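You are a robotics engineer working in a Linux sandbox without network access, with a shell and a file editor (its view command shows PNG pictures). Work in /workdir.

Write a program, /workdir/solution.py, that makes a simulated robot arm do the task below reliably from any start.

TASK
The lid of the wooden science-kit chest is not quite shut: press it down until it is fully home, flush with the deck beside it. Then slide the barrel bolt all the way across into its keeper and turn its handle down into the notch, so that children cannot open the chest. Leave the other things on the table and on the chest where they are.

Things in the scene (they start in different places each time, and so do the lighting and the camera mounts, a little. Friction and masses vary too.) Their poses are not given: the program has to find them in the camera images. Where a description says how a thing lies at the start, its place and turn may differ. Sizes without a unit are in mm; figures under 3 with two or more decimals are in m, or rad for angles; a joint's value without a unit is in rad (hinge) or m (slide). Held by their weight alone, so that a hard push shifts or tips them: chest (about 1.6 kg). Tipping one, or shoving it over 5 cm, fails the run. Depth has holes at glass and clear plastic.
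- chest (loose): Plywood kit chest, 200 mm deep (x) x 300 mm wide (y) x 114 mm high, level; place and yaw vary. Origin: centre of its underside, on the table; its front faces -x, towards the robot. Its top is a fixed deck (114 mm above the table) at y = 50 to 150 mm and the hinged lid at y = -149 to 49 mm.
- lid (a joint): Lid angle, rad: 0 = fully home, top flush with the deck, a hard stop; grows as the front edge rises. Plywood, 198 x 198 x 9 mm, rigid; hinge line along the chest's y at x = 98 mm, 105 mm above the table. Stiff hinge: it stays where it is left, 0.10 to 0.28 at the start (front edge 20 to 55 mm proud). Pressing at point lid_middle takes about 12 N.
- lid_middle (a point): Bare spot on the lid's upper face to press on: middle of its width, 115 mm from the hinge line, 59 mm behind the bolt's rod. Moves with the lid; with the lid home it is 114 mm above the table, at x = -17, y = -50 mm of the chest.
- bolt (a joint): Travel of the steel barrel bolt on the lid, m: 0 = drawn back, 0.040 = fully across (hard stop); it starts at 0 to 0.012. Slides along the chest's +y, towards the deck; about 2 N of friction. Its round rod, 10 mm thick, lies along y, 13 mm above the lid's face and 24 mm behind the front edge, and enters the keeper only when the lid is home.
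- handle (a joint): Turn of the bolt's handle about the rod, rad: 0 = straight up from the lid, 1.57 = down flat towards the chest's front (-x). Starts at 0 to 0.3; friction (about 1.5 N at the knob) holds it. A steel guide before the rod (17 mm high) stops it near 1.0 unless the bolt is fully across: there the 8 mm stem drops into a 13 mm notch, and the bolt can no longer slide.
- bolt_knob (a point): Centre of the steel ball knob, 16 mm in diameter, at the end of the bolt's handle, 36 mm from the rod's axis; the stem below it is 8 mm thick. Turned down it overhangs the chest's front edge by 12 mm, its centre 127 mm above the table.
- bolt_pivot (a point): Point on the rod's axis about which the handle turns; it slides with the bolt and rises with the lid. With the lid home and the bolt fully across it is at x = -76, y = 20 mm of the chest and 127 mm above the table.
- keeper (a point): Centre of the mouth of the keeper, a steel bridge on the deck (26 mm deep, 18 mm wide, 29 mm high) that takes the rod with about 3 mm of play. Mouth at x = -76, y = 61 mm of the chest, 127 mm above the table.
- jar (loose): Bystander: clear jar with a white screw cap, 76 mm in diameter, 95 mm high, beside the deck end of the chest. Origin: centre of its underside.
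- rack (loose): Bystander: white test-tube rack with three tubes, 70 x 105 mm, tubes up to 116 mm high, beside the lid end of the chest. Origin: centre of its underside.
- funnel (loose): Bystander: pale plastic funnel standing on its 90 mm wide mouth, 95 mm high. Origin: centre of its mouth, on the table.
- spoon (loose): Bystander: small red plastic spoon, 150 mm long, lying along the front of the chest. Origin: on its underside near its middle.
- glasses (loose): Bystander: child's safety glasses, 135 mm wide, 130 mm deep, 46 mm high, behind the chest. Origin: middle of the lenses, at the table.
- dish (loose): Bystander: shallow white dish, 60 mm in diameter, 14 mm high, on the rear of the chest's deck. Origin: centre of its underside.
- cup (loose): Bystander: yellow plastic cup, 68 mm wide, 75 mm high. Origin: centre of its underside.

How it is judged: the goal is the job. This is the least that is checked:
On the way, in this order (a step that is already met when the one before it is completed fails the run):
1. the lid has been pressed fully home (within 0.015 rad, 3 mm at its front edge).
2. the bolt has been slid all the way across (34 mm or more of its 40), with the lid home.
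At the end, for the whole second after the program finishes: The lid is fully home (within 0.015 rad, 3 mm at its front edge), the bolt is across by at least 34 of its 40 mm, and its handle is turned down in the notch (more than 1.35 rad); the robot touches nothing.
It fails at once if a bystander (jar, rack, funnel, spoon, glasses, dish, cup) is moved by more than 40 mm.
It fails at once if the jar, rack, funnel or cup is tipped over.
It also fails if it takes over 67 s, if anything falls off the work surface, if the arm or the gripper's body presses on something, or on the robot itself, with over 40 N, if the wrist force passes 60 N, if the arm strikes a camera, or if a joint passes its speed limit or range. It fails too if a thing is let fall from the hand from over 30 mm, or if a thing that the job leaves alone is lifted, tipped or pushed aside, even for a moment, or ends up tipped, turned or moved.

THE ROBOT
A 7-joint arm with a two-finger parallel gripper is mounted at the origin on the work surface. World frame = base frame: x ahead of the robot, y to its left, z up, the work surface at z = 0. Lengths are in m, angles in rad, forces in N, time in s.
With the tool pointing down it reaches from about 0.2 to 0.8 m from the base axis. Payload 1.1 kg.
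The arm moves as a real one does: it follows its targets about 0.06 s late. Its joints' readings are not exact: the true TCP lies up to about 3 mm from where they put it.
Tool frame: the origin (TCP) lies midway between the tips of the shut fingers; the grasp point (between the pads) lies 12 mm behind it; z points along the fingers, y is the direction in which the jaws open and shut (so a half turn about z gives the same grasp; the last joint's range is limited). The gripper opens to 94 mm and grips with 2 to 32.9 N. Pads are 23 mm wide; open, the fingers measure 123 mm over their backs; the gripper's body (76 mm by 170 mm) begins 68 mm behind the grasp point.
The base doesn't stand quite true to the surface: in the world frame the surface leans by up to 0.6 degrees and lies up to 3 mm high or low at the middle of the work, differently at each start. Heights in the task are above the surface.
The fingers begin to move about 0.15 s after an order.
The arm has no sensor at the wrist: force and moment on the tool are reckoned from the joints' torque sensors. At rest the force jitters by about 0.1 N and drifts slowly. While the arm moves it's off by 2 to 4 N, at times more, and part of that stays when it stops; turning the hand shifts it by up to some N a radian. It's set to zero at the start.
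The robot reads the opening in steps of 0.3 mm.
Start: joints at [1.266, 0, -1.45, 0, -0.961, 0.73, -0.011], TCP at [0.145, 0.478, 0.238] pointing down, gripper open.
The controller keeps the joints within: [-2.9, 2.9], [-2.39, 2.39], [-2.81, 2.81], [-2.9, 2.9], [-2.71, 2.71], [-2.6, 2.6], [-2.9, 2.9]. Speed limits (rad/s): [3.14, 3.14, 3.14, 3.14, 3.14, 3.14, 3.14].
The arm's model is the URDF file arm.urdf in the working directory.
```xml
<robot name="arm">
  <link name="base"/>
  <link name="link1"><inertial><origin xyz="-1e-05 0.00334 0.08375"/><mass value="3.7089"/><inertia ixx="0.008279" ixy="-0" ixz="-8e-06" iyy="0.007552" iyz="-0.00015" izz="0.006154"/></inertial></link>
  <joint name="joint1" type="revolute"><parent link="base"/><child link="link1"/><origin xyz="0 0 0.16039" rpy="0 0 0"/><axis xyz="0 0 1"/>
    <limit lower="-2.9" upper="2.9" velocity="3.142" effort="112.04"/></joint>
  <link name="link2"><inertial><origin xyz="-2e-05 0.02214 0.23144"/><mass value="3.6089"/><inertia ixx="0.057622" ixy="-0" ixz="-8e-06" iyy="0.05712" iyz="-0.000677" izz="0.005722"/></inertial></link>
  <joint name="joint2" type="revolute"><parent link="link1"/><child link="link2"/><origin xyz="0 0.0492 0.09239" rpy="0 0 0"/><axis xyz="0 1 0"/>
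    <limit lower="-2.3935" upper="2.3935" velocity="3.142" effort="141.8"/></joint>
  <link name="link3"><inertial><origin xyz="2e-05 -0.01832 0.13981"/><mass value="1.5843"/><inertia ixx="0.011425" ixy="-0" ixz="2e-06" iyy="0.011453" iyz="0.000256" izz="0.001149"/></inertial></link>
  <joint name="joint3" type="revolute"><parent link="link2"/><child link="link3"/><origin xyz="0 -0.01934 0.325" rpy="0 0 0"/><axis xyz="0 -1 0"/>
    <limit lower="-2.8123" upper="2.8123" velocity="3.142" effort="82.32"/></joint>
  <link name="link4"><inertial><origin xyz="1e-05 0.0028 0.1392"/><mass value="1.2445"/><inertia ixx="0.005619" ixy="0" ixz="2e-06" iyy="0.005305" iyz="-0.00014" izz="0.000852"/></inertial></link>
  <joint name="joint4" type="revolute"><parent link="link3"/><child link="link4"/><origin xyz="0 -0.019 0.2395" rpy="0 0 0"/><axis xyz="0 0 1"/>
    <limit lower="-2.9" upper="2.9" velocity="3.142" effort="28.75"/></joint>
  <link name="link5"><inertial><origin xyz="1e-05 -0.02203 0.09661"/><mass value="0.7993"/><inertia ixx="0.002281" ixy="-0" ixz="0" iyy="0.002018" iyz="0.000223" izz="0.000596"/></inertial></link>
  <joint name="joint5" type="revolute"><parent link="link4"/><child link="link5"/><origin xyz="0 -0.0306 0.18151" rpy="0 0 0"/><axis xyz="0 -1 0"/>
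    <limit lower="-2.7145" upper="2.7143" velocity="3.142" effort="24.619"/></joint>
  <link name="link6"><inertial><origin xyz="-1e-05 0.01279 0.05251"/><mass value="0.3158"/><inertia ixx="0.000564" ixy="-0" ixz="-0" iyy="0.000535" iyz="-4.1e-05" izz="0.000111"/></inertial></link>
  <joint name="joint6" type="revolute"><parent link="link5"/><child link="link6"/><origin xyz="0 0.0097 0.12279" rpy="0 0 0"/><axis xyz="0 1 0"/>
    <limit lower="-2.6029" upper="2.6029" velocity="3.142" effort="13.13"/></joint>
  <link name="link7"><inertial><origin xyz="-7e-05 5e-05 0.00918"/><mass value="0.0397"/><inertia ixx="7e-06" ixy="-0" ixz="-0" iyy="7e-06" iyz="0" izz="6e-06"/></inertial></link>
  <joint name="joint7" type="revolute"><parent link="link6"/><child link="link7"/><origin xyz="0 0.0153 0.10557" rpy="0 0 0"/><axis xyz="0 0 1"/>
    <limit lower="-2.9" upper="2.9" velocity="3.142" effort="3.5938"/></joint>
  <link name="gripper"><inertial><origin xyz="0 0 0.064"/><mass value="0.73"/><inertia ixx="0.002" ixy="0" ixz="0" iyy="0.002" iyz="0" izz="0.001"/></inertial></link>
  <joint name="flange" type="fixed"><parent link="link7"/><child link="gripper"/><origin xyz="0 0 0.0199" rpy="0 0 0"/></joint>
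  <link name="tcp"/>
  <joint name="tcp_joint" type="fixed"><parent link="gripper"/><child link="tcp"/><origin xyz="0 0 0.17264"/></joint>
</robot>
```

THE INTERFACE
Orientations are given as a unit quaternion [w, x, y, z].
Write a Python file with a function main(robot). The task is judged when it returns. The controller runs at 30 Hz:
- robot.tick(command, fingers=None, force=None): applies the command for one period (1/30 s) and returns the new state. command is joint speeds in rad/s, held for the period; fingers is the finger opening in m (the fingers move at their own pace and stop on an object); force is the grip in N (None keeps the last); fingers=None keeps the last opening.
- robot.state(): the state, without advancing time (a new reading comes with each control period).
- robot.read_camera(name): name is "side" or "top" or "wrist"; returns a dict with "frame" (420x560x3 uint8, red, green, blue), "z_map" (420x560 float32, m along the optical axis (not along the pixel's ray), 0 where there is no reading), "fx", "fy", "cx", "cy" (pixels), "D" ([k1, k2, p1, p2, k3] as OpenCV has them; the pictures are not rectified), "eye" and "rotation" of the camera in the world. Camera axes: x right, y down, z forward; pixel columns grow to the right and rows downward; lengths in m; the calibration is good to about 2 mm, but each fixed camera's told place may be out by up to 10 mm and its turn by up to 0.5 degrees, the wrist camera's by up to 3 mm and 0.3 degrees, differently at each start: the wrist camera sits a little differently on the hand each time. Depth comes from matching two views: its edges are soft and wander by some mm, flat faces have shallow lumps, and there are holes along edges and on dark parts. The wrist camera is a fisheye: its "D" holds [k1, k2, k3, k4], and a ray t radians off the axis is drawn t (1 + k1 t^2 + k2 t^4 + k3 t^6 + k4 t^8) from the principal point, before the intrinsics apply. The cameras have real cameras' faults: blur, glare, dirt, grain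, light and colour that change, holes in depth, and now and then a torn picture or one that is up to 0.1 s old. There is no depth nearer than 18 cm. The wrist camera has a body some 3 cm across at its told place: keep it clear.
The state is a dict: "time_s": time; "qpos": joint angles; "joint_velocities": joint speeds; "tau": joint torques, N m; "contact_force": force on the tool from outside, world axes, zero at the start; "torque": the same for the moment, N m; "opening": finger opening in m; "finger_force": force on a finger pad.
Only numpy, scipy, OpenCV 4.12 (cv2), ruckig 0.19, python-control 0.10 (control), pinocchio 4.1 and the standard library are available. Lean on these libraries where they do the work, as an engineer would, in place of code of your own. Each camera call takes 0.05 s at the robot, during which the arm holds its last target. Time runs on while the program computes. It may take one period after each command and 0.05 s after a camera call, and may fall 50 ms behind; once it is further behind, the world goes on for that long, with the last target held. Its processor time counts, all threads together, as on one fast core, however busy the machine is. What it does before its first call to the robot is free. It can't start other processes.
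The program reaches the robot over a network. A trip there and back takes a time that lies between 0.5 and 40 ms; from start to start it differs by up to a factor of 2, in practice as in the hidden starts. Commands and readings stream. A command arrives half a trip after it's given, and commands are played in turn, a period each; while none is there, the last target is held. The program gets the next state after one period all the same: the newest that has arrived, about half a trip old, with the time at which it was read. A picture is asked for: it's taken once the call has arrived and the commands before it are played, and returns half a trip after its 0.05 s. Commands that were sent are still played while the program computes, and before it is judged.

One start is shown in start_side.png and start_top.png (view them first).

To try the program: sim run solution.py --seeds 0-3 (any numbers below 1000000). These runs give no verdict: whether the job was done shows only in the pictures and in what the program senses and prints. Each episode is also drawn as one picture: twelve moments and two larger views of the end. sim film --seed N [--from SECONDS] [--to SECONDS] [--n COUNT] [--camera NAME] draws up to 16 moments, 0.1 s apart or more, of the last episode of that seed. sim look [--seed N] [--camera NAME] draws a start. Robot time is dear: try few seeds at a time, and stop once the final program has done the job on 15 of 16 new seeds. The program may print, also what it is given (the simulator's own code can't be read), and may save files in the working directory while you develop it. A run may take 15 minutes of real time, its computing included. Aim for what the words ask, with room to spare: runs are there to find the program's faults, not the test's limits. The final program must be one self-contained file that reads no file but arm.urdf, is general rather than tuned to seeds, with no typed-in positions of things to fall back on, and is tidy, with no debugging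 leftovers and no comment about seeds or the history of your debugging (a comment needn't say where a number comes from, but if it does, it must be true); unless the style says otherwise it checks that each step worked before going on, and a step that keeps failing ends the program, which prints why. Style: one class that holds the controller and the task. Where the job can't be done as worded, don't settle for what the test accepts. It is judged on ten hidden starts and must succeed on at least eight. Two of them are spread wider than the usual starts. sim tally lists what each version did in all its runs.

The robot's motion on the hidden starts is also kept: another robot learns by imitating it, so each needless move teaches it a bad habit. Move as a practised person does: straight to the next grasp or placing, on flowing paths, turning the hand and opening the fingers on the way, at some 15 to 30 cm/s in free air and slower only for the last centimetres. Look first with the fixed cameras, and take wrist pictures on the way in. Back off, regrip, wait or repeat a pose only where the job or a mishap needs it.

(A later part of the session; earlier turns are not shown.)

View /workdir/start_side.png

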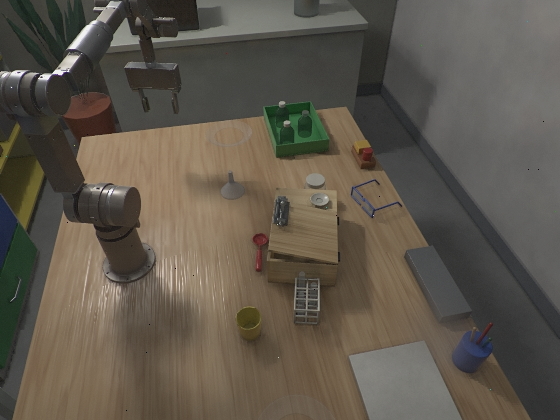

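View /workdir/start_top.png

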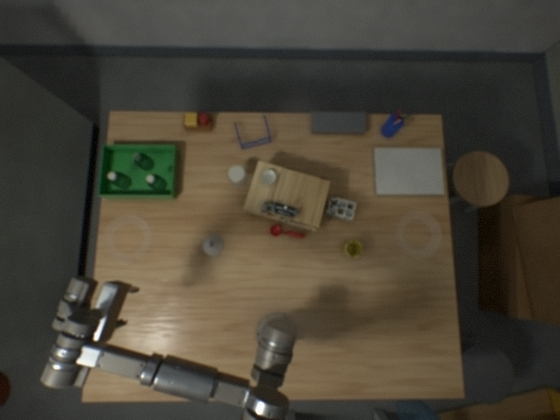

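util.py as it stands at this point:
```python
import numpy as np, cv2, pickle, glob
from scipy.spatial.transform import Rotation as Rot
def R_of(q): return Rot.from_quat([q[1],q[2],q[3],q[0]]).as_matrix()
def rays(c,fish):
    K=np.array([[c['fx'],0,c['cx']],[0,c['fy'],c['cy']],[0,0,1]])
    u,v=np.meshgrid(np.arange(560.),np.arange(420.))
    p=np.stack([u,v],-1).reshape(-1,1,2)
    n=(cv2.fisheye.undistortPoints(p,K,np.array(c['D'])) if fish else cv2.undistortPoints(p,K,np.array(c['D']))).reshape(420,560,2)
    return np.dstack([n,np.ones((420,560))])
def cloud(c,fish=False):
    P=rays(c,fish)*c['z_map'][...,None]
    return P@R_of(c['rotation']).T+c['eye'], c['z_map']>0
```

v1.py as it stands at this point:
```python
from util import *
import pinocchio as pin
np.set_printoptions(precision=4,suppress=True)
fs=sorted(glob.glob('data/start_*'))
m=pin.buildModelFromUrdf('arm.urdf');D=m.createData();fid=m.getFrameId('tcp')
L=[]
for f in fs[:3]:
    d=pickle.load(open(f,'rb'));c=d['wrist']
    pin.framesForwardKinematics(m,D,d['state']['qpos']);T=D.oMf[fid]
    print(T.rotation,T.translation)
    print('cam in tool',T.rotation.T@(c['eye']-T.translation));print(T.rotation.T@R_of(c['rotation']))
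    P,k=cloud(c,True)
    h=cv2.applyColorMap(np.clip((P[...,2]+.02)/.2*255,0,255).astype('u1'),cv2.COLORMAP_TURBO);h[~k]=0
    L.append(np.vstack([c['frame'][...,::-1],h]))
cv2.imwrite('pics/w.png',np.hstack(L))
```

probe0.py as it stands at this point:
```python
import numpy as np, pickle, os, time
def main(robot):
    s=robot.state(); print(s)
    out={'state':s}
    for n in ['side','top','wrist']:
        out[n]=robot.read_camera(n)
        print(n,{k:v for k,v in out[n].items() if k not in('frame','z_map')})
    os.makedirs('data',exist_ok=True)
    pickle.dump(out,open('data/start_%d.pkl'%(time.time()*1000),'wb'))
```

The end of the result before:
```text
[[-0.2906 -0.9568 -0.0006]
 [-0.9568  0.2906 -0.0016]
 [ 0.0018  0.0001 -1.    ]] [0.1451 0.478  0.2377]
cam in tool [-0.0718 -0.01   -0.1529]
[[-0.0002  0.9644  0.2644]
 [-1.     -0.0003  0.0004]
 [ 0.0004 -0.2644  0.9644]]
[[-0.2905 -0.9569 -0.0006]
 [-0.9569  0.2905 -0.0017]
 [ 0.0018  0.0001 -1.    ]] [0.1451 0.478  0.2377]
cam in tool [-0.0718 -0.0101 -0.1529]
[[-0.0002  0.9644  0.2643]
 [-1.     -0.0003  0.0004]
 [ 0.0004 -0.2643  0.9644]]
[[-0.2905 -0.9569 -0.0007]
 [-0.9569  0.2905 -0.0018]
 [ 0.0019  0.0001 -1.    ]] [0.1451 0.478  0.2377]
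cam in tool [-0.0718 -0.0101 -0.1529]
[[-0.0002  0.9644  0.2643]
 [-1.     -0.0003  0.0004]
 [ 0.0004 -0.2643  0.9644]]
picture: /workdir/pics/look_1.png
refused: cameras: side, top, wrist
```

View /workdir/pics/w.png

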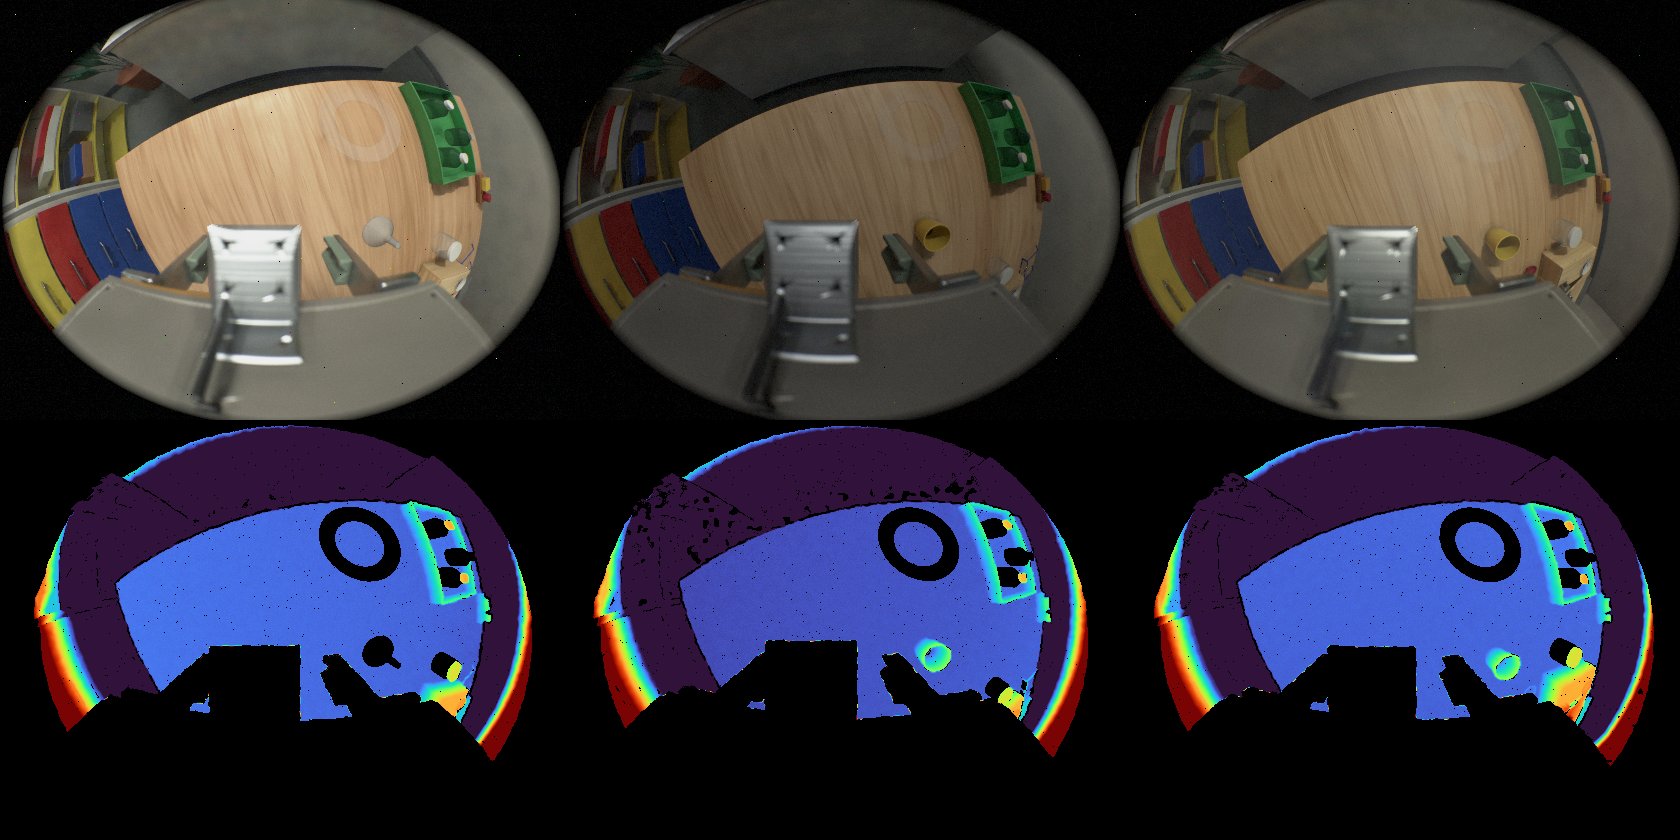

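```bash
cd /workdir; cat > per.py <<'E'
from util import *
from scipy.optimize import least_squares
import time
HINGE=np.array([.098,0,.105])
def rot(axis,a): return Rot.from_euler(axis,a).as_matrix()
def table_plane(P):
    n=np.zeros(3); n[2]=np.median(P[:,2])
    A=np.c_[P[:,:2],np.ones(len(P))]
    for tol in(.02,.01,.005):
        k=abs(A@n-P[:,2])<tol
        n=np.linalg.lstsq(A[k],P[k,2],rcond=None)[0]
    return n
def box(o,d,lo,hi):
    inv=1/d
    a=(np.array(lo)-o)[:,None]*inv;b=(np.array(hi)-o)[:,None]*inv
    t0=np.minimum(a,b).max(0);t1=np.maximum(a,b).min(0)
    return np.where(t0<t1,t0,np.inf)
def render(o,d,p):
    R=rot('z',p[2]); o=R.T@(o-[p[0],p[1],0]); d=R.T@d
    t=np.minimum(-o[2]/d[2],box(o,d,(-.1,-.15,0),(.1,.15,.105)))
    t=np.minimum(t,box(o,d,(-.1,.05,0),(.1,.15,.114)))
    L=rot('y',p[3]); 
    return np.minimum(t,box(L.T@(o-HINGE),L.T@d,(-.198,-.149,0),(0,.049,.009)))
def level(c,fish):
    P,m=cloud(c,fish)
    k=m&(abs(P[...,2])<.04)&(P[...,0]>.2)&(P[...,0]<.8)&(abs(P[...,1])<.45)
    n=table_plane(P[k][::7])
    up=np.array([-n[0],-n[1],1]);up/=np.linalg.norm(up)
    Rl=Rot.align_vectors([[0,0,1]],[up])[0].as_matrix()
    piv=np.array([.5,0,.5*n[0]+n[2]])
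    o=Rl@(c['eye']-piv)+[.5,0,0]
    d=rays(c,fish)@(Rl@R_of(c['rotation'])).T
    return o,d,m,n
def coarse(c):
    o,d,m,n=level(c,False)
    P=o+d*c['z_map'][...,None]
    k=(m&(P[...,2]>.1)&(P[...,2]<.22)).astype('u1')
    k=cv2.morphologyEx(cv2.morphologyEx(k,cv2.MORPH_CLOSE,np.ones((3,3))),cv2.MORPH_OPEN,np.ones((7,7)))
    N,lab=cv2.connectedComponents(k);best=None
    for i in range(1,N):
        Q=P[(lab==i)&m&(P[...,2]>.1)]
        if len(Q)<200: continue
        (x,y),(w,h),a=cv2.minAreaRect(Q[:,:2].astype('f4'))
        a=np.radians(a)
        if w>h: w,h,a=h,w,a+np.pi/2
        e=abs(w-.2)+abs(h-.3)
        if best is None or e<best[0]: best=(e,x,y,(a+np.pi/2)%np.pi-np.pi/2,.19)
    return best
def fit(c,p0,fish=False,show=False,sig=1.2):
    o,d,m,n=level(c,fish)
    P=o+d*c['z_map'][...,None]
    Q=(P-[p0[0],p0[1],0])@rot('z',p0[2])
    T=(o+d*((.114-o[2])/d[...,2])[...,None]-[p0[0],p0[1],0])@rot('z',p0[2])
    roi=(abs(T[...,0])<.16)&(abs(T[...,1])<.21)&(d[...,2]<-.3)
    x,y,w,h=cv2.boundingRect(roi.astype('u1'));sl=np.s_[y:y+h,x:x+w]
    dd=d[sl].reshape(-1,3).T.copy();z=c['z_map'][sl];ok=(m&roi)[sl]
    def res(p): return (cv2.GaussianBlur(np.clip(render(o,dd,p),0,2).reshape(h,w),(0,0),sig)-z)
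    def jac(p): return np.stack([(res(p+s)-res(p-s))[ok]/(2*s.sum()) for s in np.diag([.002,.002,.015,.01])],1)
    r=least_squares(lambda p:res(p)[ok],p0,jac,loss='soft_l1',f_scale=.01,x_scale=[1,1,7,7],max_nfev=12,xtol=1e-4,ftol=1e-4)
    return r.x,res(r.x)*ok,r.nfev,n
if __name__=='__main__':
    np.set_printoptions(precision=4,suppress=True)
    L=[]
    for f in sorted(glob.glob('data/start_*')):
        d=pickle.load(open(f,'rb'));b=coarse(d['top']);t=time.time()
        p,r,n,pl=fit(d['top'],np.array(b[1:]));t=time.time()-t
        p2,r2,n2,pl2=fit(d['side'],p)
        print(np.array(b),p,p2-p,n,n2,round(t,2),pl,pl2)
        for r in(r,r2):L.append(cv2.resize(cv2.applyColorMap(np.clip(r/.03*128+128,0,255).astype('u1'),cv2.COLORMAP_JET),(266,266),interpolation=0))
    cv2.imwrite('pics/r.png',np.vstack([np.hstack(L[i:i+6]) for i in range(0,24,6)]))
E
python per.py
```

View /workdir/pics/r.png

```text
[ 0.0006  0.5717 -0.0269 -0.3171  0.19  ] [ 0.5682 -0.0253 -0.3625  0.2644] [-0.0101  0.0023  0.0115 -0.006 ] 9 12 0.1 [-0.0015  0.007   0.0114] [-0.0073  0.0094  0.0046]
[ 0.0006  0.6171 -0.1193  0.2055  0.19  ] [ 0.6167 -0.1159  0.2072  0.1279] [ 0.006   0.0092 -0.0013  0.0057] 8 12 0.07 [ 0.0099 -0.0027 -0.002 ] [ 0.0125 -0.0053 -0.0191]
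[ 0.0053  0.6131  0.0458 -0.0514  0.19  ] [ 0.6114  0.0444 -0.0716  0.224 ] [ 0.0029  0.0078  0.0023 -0.0015] 7 10 0.07 [0.0057 0.0082 0.0031] [ 0.007   0.0101 -0.0026]
[ 0.0042  0.6062 -0.062  -0.1828  0.19  ] [ 0.6063 -0.0611 -0.1744  0.2241] [-0.001  -0.0035  0.0091 -0.0023] 6 6 0.07 [-0.0081  0.0003  0.001 ] [-0.0111  0.0012  0.0058]
[ 0.0116  0.5751 -0.0134  0.1626  0.19  ] [ 0.5724 -0.0121  0.1523  0.1768] [ 0.0084 -0.0174  0.0009  0.0012] 8 10 0.07 [-0.0111  0.0053 -0.0013] [-0.0121 -0.0025  0.0014]
[ 0.0069  0.5237  0.1049 -0.0719  0.19  ] [ 0.5234  0.104  -0.0512  0.1264] [-0.0057  0.0023  0.0093 -0.0121] 9 9 0.07 [-0.0004  0.009  -0.0055] [0.0027 0.0134 0.0058]
[0.0028 0.514  0.0173 0.0724 0.19  ] [0.5139 0.0196 0.0746 0.1658] [-0.0057  0.0099 -0.0023 -0.0008] 7 12 0.06 [ 0.0112  0.007  -0.0029] [ 0.004   0.0095 -0.0011]
[0.0031 0.5286 0.0379 0.0321 0.19  ] [0.526  0.0377 0.0109 0.3044] [ 0.01    0.0125 -0.0004 -0.0162] 8 12 0.07 [-0.007  -0.0018  0.0038] [0.0001 0.0012 0.0035]
[0.0067 0.4672 0.2008 0.6189 0.19  ] [0.4633 0.1978 0.5741 0.2765] [-0.003  -0.0011  0.0011 -0.002 ] 9 10 0.08 [-0.0053 -0.0025  0.0049] [-0.0055 -0.0039 -0.001 ]
[ 0.0102  0.5607 -0.0677  0.1832  0.19  ] [ 0.5575 -0.0629  0.1641  0.2461] [-0.0194  0.007   0.0088 -0.0025] 12 12 0.08 [-0.005  -0.0051  0.0009] [-0.0097  0.0013 -0.0005]
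[ 0.0034  0.6042 -0.0341 -0.2538  0.19  ] [ 0.6029 -0.0326 -0.2555  0.2041] [-0.0046  0.012   0.0024  0.0061] 6 11 0.07 [-0.0091  0.0104  0.0075] [-0.0107  0.0096  0.0101]
[ 0.0104  0.4884 -0.0403 -0.3294  0.19  ] [ 0.4858 -0.0392 -0.3343  0.1381] [ 0.0106 -0.0024  0.0084 -0.002 ] 7 12 0.08 [-0.0019 -0.004  -0.    ] [ 0.0037 -0.0006  0.0053]
```

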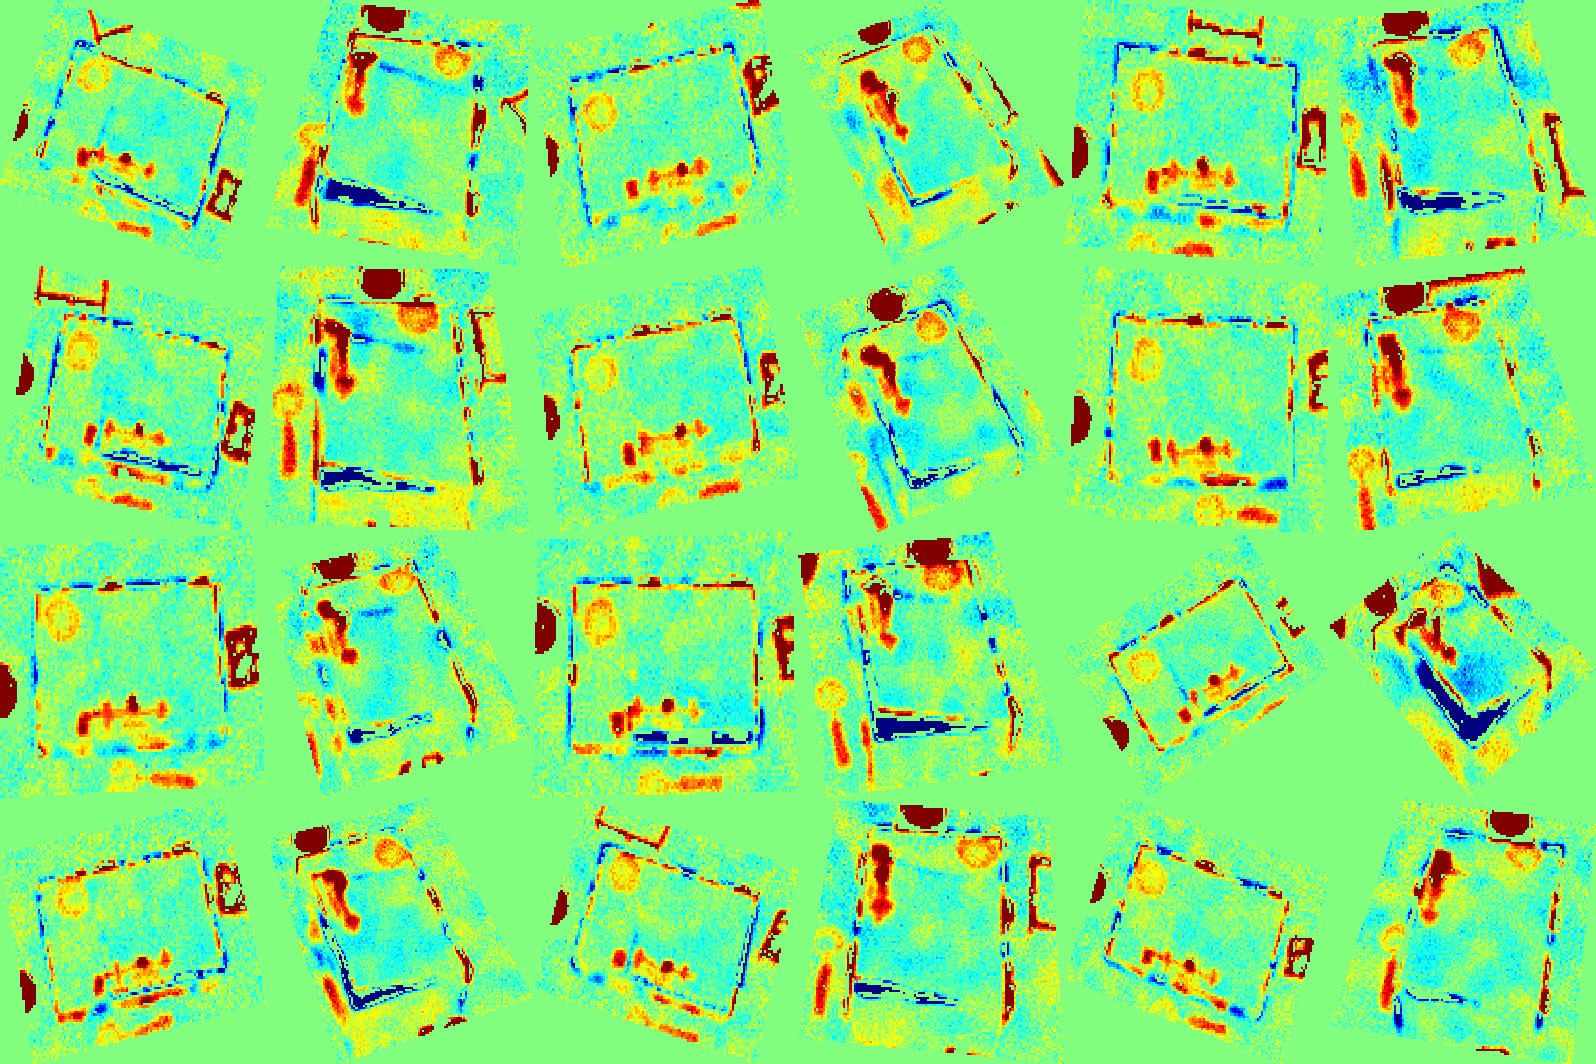

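```bash
cd /workdir; python - <<'E'
u=open('util.py').read();p=open('per.py').read().split("if __name__")[0].replace('from util import *','')
open('base_.py','w').write(u+p+'''
import pinocchio as pin
DT=1/30
class Arm:
    def __init__(s,r):
        s.m=pin.buildModelFromUrdf('arm.urdf');s.D=s.m.createData();s.f=s.m.getFrameId('tcp')
        s.r=r;s.s=r.state();s.q=s.s['qpos'].copy();s.q0=s.q.copy();s.log=[];s.pics=[];s.tag=''
        s.p,R=s.fk(s.q);s.yaw=np.arctan2(-R[1,0],-R[0,0])
    def fk(s,q):
        pin.framesForwardKinematics(s.m,s.D,q);T=s.D.oMf[s.f];return T.translation.copy(),T.rotation.copy()
    def step(s,p,yaw,**k):
        Rd=rot('z',yaw)@np.diag([-1.,1,-1]);q=s.q.copy()
        for i in range(2):
            pp,R=s.fk(q);J=pin.computeFrameJacobian(s.m,s.D,q,s.f,pin.LOCAL_WORLD_ALIGNED)
            Ji=np.linalg.pinv(J);n=np.zeros(7);n[3]=-q[3]*.05
            q+=Ji@np.r_[p-pp,pin.log3(Rd@R.T)]+(n-Ji@J@n)
        v=np.clip((q-s.q)/DT,-2.5,2.5);s.q+=v*DT;s.p=np.array(p);s.yaw=yaw
        s.s=s.r.tick(v,**k);s.log.append(dict(s.s,cmd=s.p,pos=s.fk(s.s['qpos'])[0],tag=s.tag,qc=s.q.copy()))
    def go(s,p,yaw,T,**k):
        a,y=s.p.copy(),s.yaw;n=int(T/DT)
        for i in range(1,n+1):
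            t=i/n;t=t**3*(10-15*t+6*t*t);s.step(a+(p-a)*t,y+(yaw-y)*t,**k)
    def pic(s,n='wrist'):
        c=s.r.read_camera(n);c['tag']=s.tag;c['name']=n;c['s']=s.s;c['cmd']=s.p;s.pics.append(c);return c
    def save(s,n,**k): pickle.dump(dict(log=s.log,pics=s.pics,**k),open('data/%s_%d.pkl'%(n,time.time()*1000),'wb'))
''')
open('p1.txt','w').write('''
def main(robot):
    a=Arm(robot);c=a.pic('top');b=coarse(c);p=fit(c,np.array(b[1:]))[0];p2=fit(a.pic('side'),p)[0];p=(p+p2)/2
    W=lambda v:rot('z',p[2])@v+[p[0],p[1],0]
    lid=lambda an,v:W(HINGE+rot('y',an)@v)
    goal=W([-.01,-.05,.26]);st=a.p.copy();y0=a.yaw;n=90;a.tag='app'
    for i in range(1,n+1):
        t=i/n;t=t**3*(10-15*t+6*t*t);a.step(st+(goal-st)*t,y0+(p[2]-y0)*t,fingers=0,force=20)
        if i in(40,46,52,58,64,72): a.pic()
    a.go(goal,p[2],.3);a.tag='hover';a.pic()
    a.go(W([-.14,-.01,.22]),p[2],1.2);a.go(a.p,p[2],.3);a.tag='front';a.pic();a.pic()
    a.go(W([-.01,-.05,.24]),p[2],1.)
    an=p[3]+.12;M=np.array([-.115,-.05,.009]);a.go(lid(an,M),p[2],1.);a.go(a.p,p[2],.3);a.tag='press';f0=a.s['contact_force'][2]
    while an>-.1:
        f=a.s['contact_force'][2]-f0
        if f>24:break
        an-=DT*(.02 if an>.05 else .008)/.115;a.step(lid(an,M),p[2])
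    a.tag='hold';a.go(a.p,p[2],.5)
    a.tag='up';a.go(a.p+[0,0,.08],p[2],.8)
    a.go(W([-.14,-.01,.2]),p[2],1.2);a.go(a.p,p[2],.3);a.tag='closed';a.pic()
    a.go(W([-.16,-.01,.14]),p[2],.8);a.go(a.p,p[2],.3);a.tag='near';a.pic()
    a.go(W([-.16,-.01,.2]),p[2],.8)
    a.save('p1',p=p)
''')
E
cat base_.py p1.txt > probe1.py; sim run probe1.py --seeds 0-2; ls pics
```

```text
seed 0: ran (17.72 s, 0.18 s of it while the program computed)
  peaks (forces smoothed over 0.04 s; joint_speed as a share of its limit): {'wrist_N': 27.68, 'joint_speed': 0.34}
seed 1: ran (17.52 s, 0.23 s of it while the program computed)
  peaks (forces smoothed over 0.04 s; joint_speed as a share of its limit): {'wrist_N': 22.09, 'joint_speed': 0.34}
seed 2: ran (17.78 s, 0.18 s of it while the program computed)
  peaks (forces smoothed over 0.04 s; joint_speed as a share of its limit): {'wrist_N': 21.56, 'joint_speed': 0.3}
seed 0 drawn, picture: /workdir/pics/film_15_0.png
seed 1 drawn, picture: /workdir/pics/film_15_1.png
seed 2 drawn, picture: /workdir/pics/film_15_2.png
3 run
H.png
S.png
SH.png
T.png
film_15_0.png
film_15_1.png
film_15_2.png
look_1.png
r.png
w.png
```

```bash
cd /workdir; cat > v2.py <<'E'
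from base_ import *
import matplotlib; matplotlib.use('Agg'); import matplotlib.pyplot as plt
np.set_printoptions(precision=4,suppress=True)
fs=sorted(glob.glob('data/p1_*'))
fig,ax=plt.subplots(3,3,figsize=(18,11))
for j,f in enumerate(fs):
    d=pickle.load(open(f,'rb'));L=d['log'];g=lambda k:np.array([l[k] for l in L]);t=g('time_s')
    ax[0,j].plot(t,g('contact_force'));ax[1,j].plot(t,(g('cmd')-g('pos'))*1e3);ax[1,j].set_ylim(-6,6);ax[2,j].plot(t,g('pos')[:,2],t,g('cmd')[:,2],t,g('opening'))
    print(d['p'])
    I=[]
    for c in d['pics'][2:]:
        t0=time.time();p,r,n,pl=fit(c,d['p'],True);print(c['tag'],c['s']['time_s'],c['eye'],p-d['p'],pl,n,round(time.time()-t0,2))
        P,k=cloud(c,True)
        h=cv2.applyColorMap(np.clip((P[...,2]+.02)/.25*255,0,255).astype('u1'),cv2.COLORMAP_TURBO);h[~k]=0
        I.append(np.vstack([c['frame'][40:320,100:500,::-1],h[40:320,100:500]]))
    cv2.imwrite('pics/a%d.png'%j,np.vstack([np.hstack(I[1:6]),np.hstack([I[6],I[7],I[8],I[9],I[10]])]))
for a in ax.flat:a.grid()
plt.tight_layout();plt.savefig('pics/plot.png')
E
python v2.py
```

View /workdir/pics/film_15_0.png

View /workdir/pics/a0.png

View /workdir/pics/plot.png

```text
[ 0.6126  0.0487 -0.0655  0.2266]
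app 1.6167 [0.3691 0.3463 0.4007] [-0.0127 -0.01   -0.009  -0.0045] [-0.001   0.0019  0.0022] 12 0.14
app 1.875 [0.4277 0.2758 0.4015] [-0.0133 -0.0099 -0.0082 -0.0038] [-0.0018  0.0026  0.0022] 12 0.16
app 2.125 [0.4884 0.2058 0.4049] [-0.0135 -0.0094 -0.0092 -0.0044] [-0.0025  0.0033  0.0023] 12 0.18
app 2.375 [0.5438 0.14   0.4078] [-0.0137 -0.0093 -0.0083 -0.0113] [-0.0029  0.0038  0.0025] 11 0.19
app 2.625 [0.5814 0.0938 0.4097] [-0.014  -0.0086 -0.0083 -0.0118] [-0.0033  0.0044  0.0027] 11 0.22
app 2.9417 [0.6362 0.0255 0.4123] [-0.0139 -0.0083 -0.0076 -0.0196] [-0.0038  0.0049  0.003 ] 12 0.17
hover 3.8917 [ 0.6703 -0.0156  0.414 ] [-0.0145 -0.0088 -0.0102 -0.0197] [-0.0038  0.0053  0.0031] 11 0.14
front 5.45 [0.544  0.0327 0.3733] [-0.0142 -0.0079 -0.0104 -0.0119] [-0.0034  0.0047  0.0023] 10 0.17
front 5.45 [0.5438 0.0328 0.3735] [-0.0142 -0.0078 -0.0086 -0.0133] [-0.0035  0.0047  0.0024] 12 0.25
closed 14.4833 [0.5435 0.0331 0.3548] [-0.0139 -0.0083 -0.0052 -0.2225] [-0.0033  0.0048  0.0023] 12 0.21
near 15.6333 [0.5232 0.0343 0.2931] [-0.0142 -0.009  -0.0056 -0.2438] [-0.0032  0.0048  0.002 ] 12 1.69
[ 0.5769 -0.0216  0.1526  0.1747]
app 1.6583 [0.356  0.3246 0.4006] [ 0.0018 -0.0065  0.0014  0.0107] [-0.0144 -0.0045  0.0054] 11 0.11
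app 1.9083 [0.4124 0.2481 0.4015] [ 0.001  -0.0066 -0.005   0.0122] [-0.0148 -0.0032  0.0052] 9 0.14
app 2.1667 [0.4694 0.1712 0.4046] [ 0.0004 -0.0054 -0.0008  0.0093] [-0.0154 -0.002   0.0055] 10 0.19
app 2.4167 [0.5228 0.0989 0.4075] [-0.0002 -0.0049  0.0001  0.0074] [-0.0156 -0.0008  0.0057] 12 0.19
app 2.6667 [0.5612 0.0459 0.4096] [-0.0001 -0.0039  0.0006  0.0101] [-0.0156 -0.      0.0059] 11 0.16
app 2.9833 [ 0.6131 -0.0264  0.4121] [ 0.0005 -0.0032  0.0011  0.0051] [-0.0155  0.0009  0.0062] 11 0.13
hover 3.9333 [ 0.6471 -0.0719  0.414 ] [ 0.0006 -0.0031 -0.0003  0.0035] [-0.0152  0.0014  0.0064] 12 0.17
front 5.4833 [ 0.5131 -0.0537  0.3734] [ 0.0002 -0.0026  0.0008  0.0036] [-0.015   0.0014  0.0057] 9 0.14
front 5.4833 [ 0.513  -0.0533  0.3733] [ 0.0001 -0.0025 -0.0002  0.0032] [-0.0151  0.0014  0.0058] 9 0.15
closed 14.2167 [ 0.5128 -0.0522  0.355 ] [ 0.0007 -0.0024 -0.0004 -0.1501] [-0.0151  0.0013  0.0059] 8 0.13
near 15.375 [ 0.4927 -0.0548  0.2931] [ 0.001  -0.0032  0.001  -0.1609] [-0.015   0.0014  0.0061] 9 0.89
[ 0.5633 -0.0249 -0.3609  0.2624]
app 1.6167 [0.35   0.315  0.4005] [-0.0016 -0.006   0.0052 -0.007 ] [-0.0078  0.0045  0.0058] 9 0.1
app 1.8667 [0.4038 0.2347 0.4022] [-0.0029 -0.0048 -0.0013 -0.0038] [-0.0078  0.0062  0.0057] 9 0.12
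app 2.1167 [0.4545 0.1484 0.4044] [-0.0036 -0.004   0.0004 -0.0004] [-0.0074  0.0078  0.0057] 11 0.19
app 2.375 [0.4985 0.0755 0.4073] [-0.0044 -0.0031  0.0015  0.0021] [-0.007   0.0091  0.006 ] 12 0.23
app 2.625 [0.5364 0.0092 0.4097] [-0.0047 -0.0025  0.0011  0.0034] [-0.0063  0.0102  0.006 ] 12 0.19
app 2.9417 [ 0.5725 -0.0563  0.4119] [-0.0044 -0.002   0.0034 -0.0011] [-0.0054  0.011   0.006 ] 12 0.18
hover 3.8917 [ 0.5999 -0.1032  0.4139] [-0.0045 -0.0023  0.0085 -0.0052] [-0.0051  0.0114  0.0063] 12 0.14
front 5.4417 [ 0.4931 -0.0199  0.3739] [-0.0046 -0.002   0.002   0.002 ] [-0.0051  0.0105  0.0055] 10 0.13
front 5.4417 [ 0.4931 -0.0199  0.3739] [-0.0046 -0.0021  0.0012  0.0034] [-0.0048  0.0105  0.0054] 10 0.16
closed 14.4083 [ 0.4927 -0.0194  0.3545] [-0.0039 -0.0025  0.0059 -0.244 ] [-0.005   0.0104  0.0055] 9 0.21
near 15.5583 [ 0.4737 -0.0127  0.2931] [-0.0039 -0.0032  0.0031 -0.2598] [-0.0047  0.0103  0.0054] 12 1.81
```

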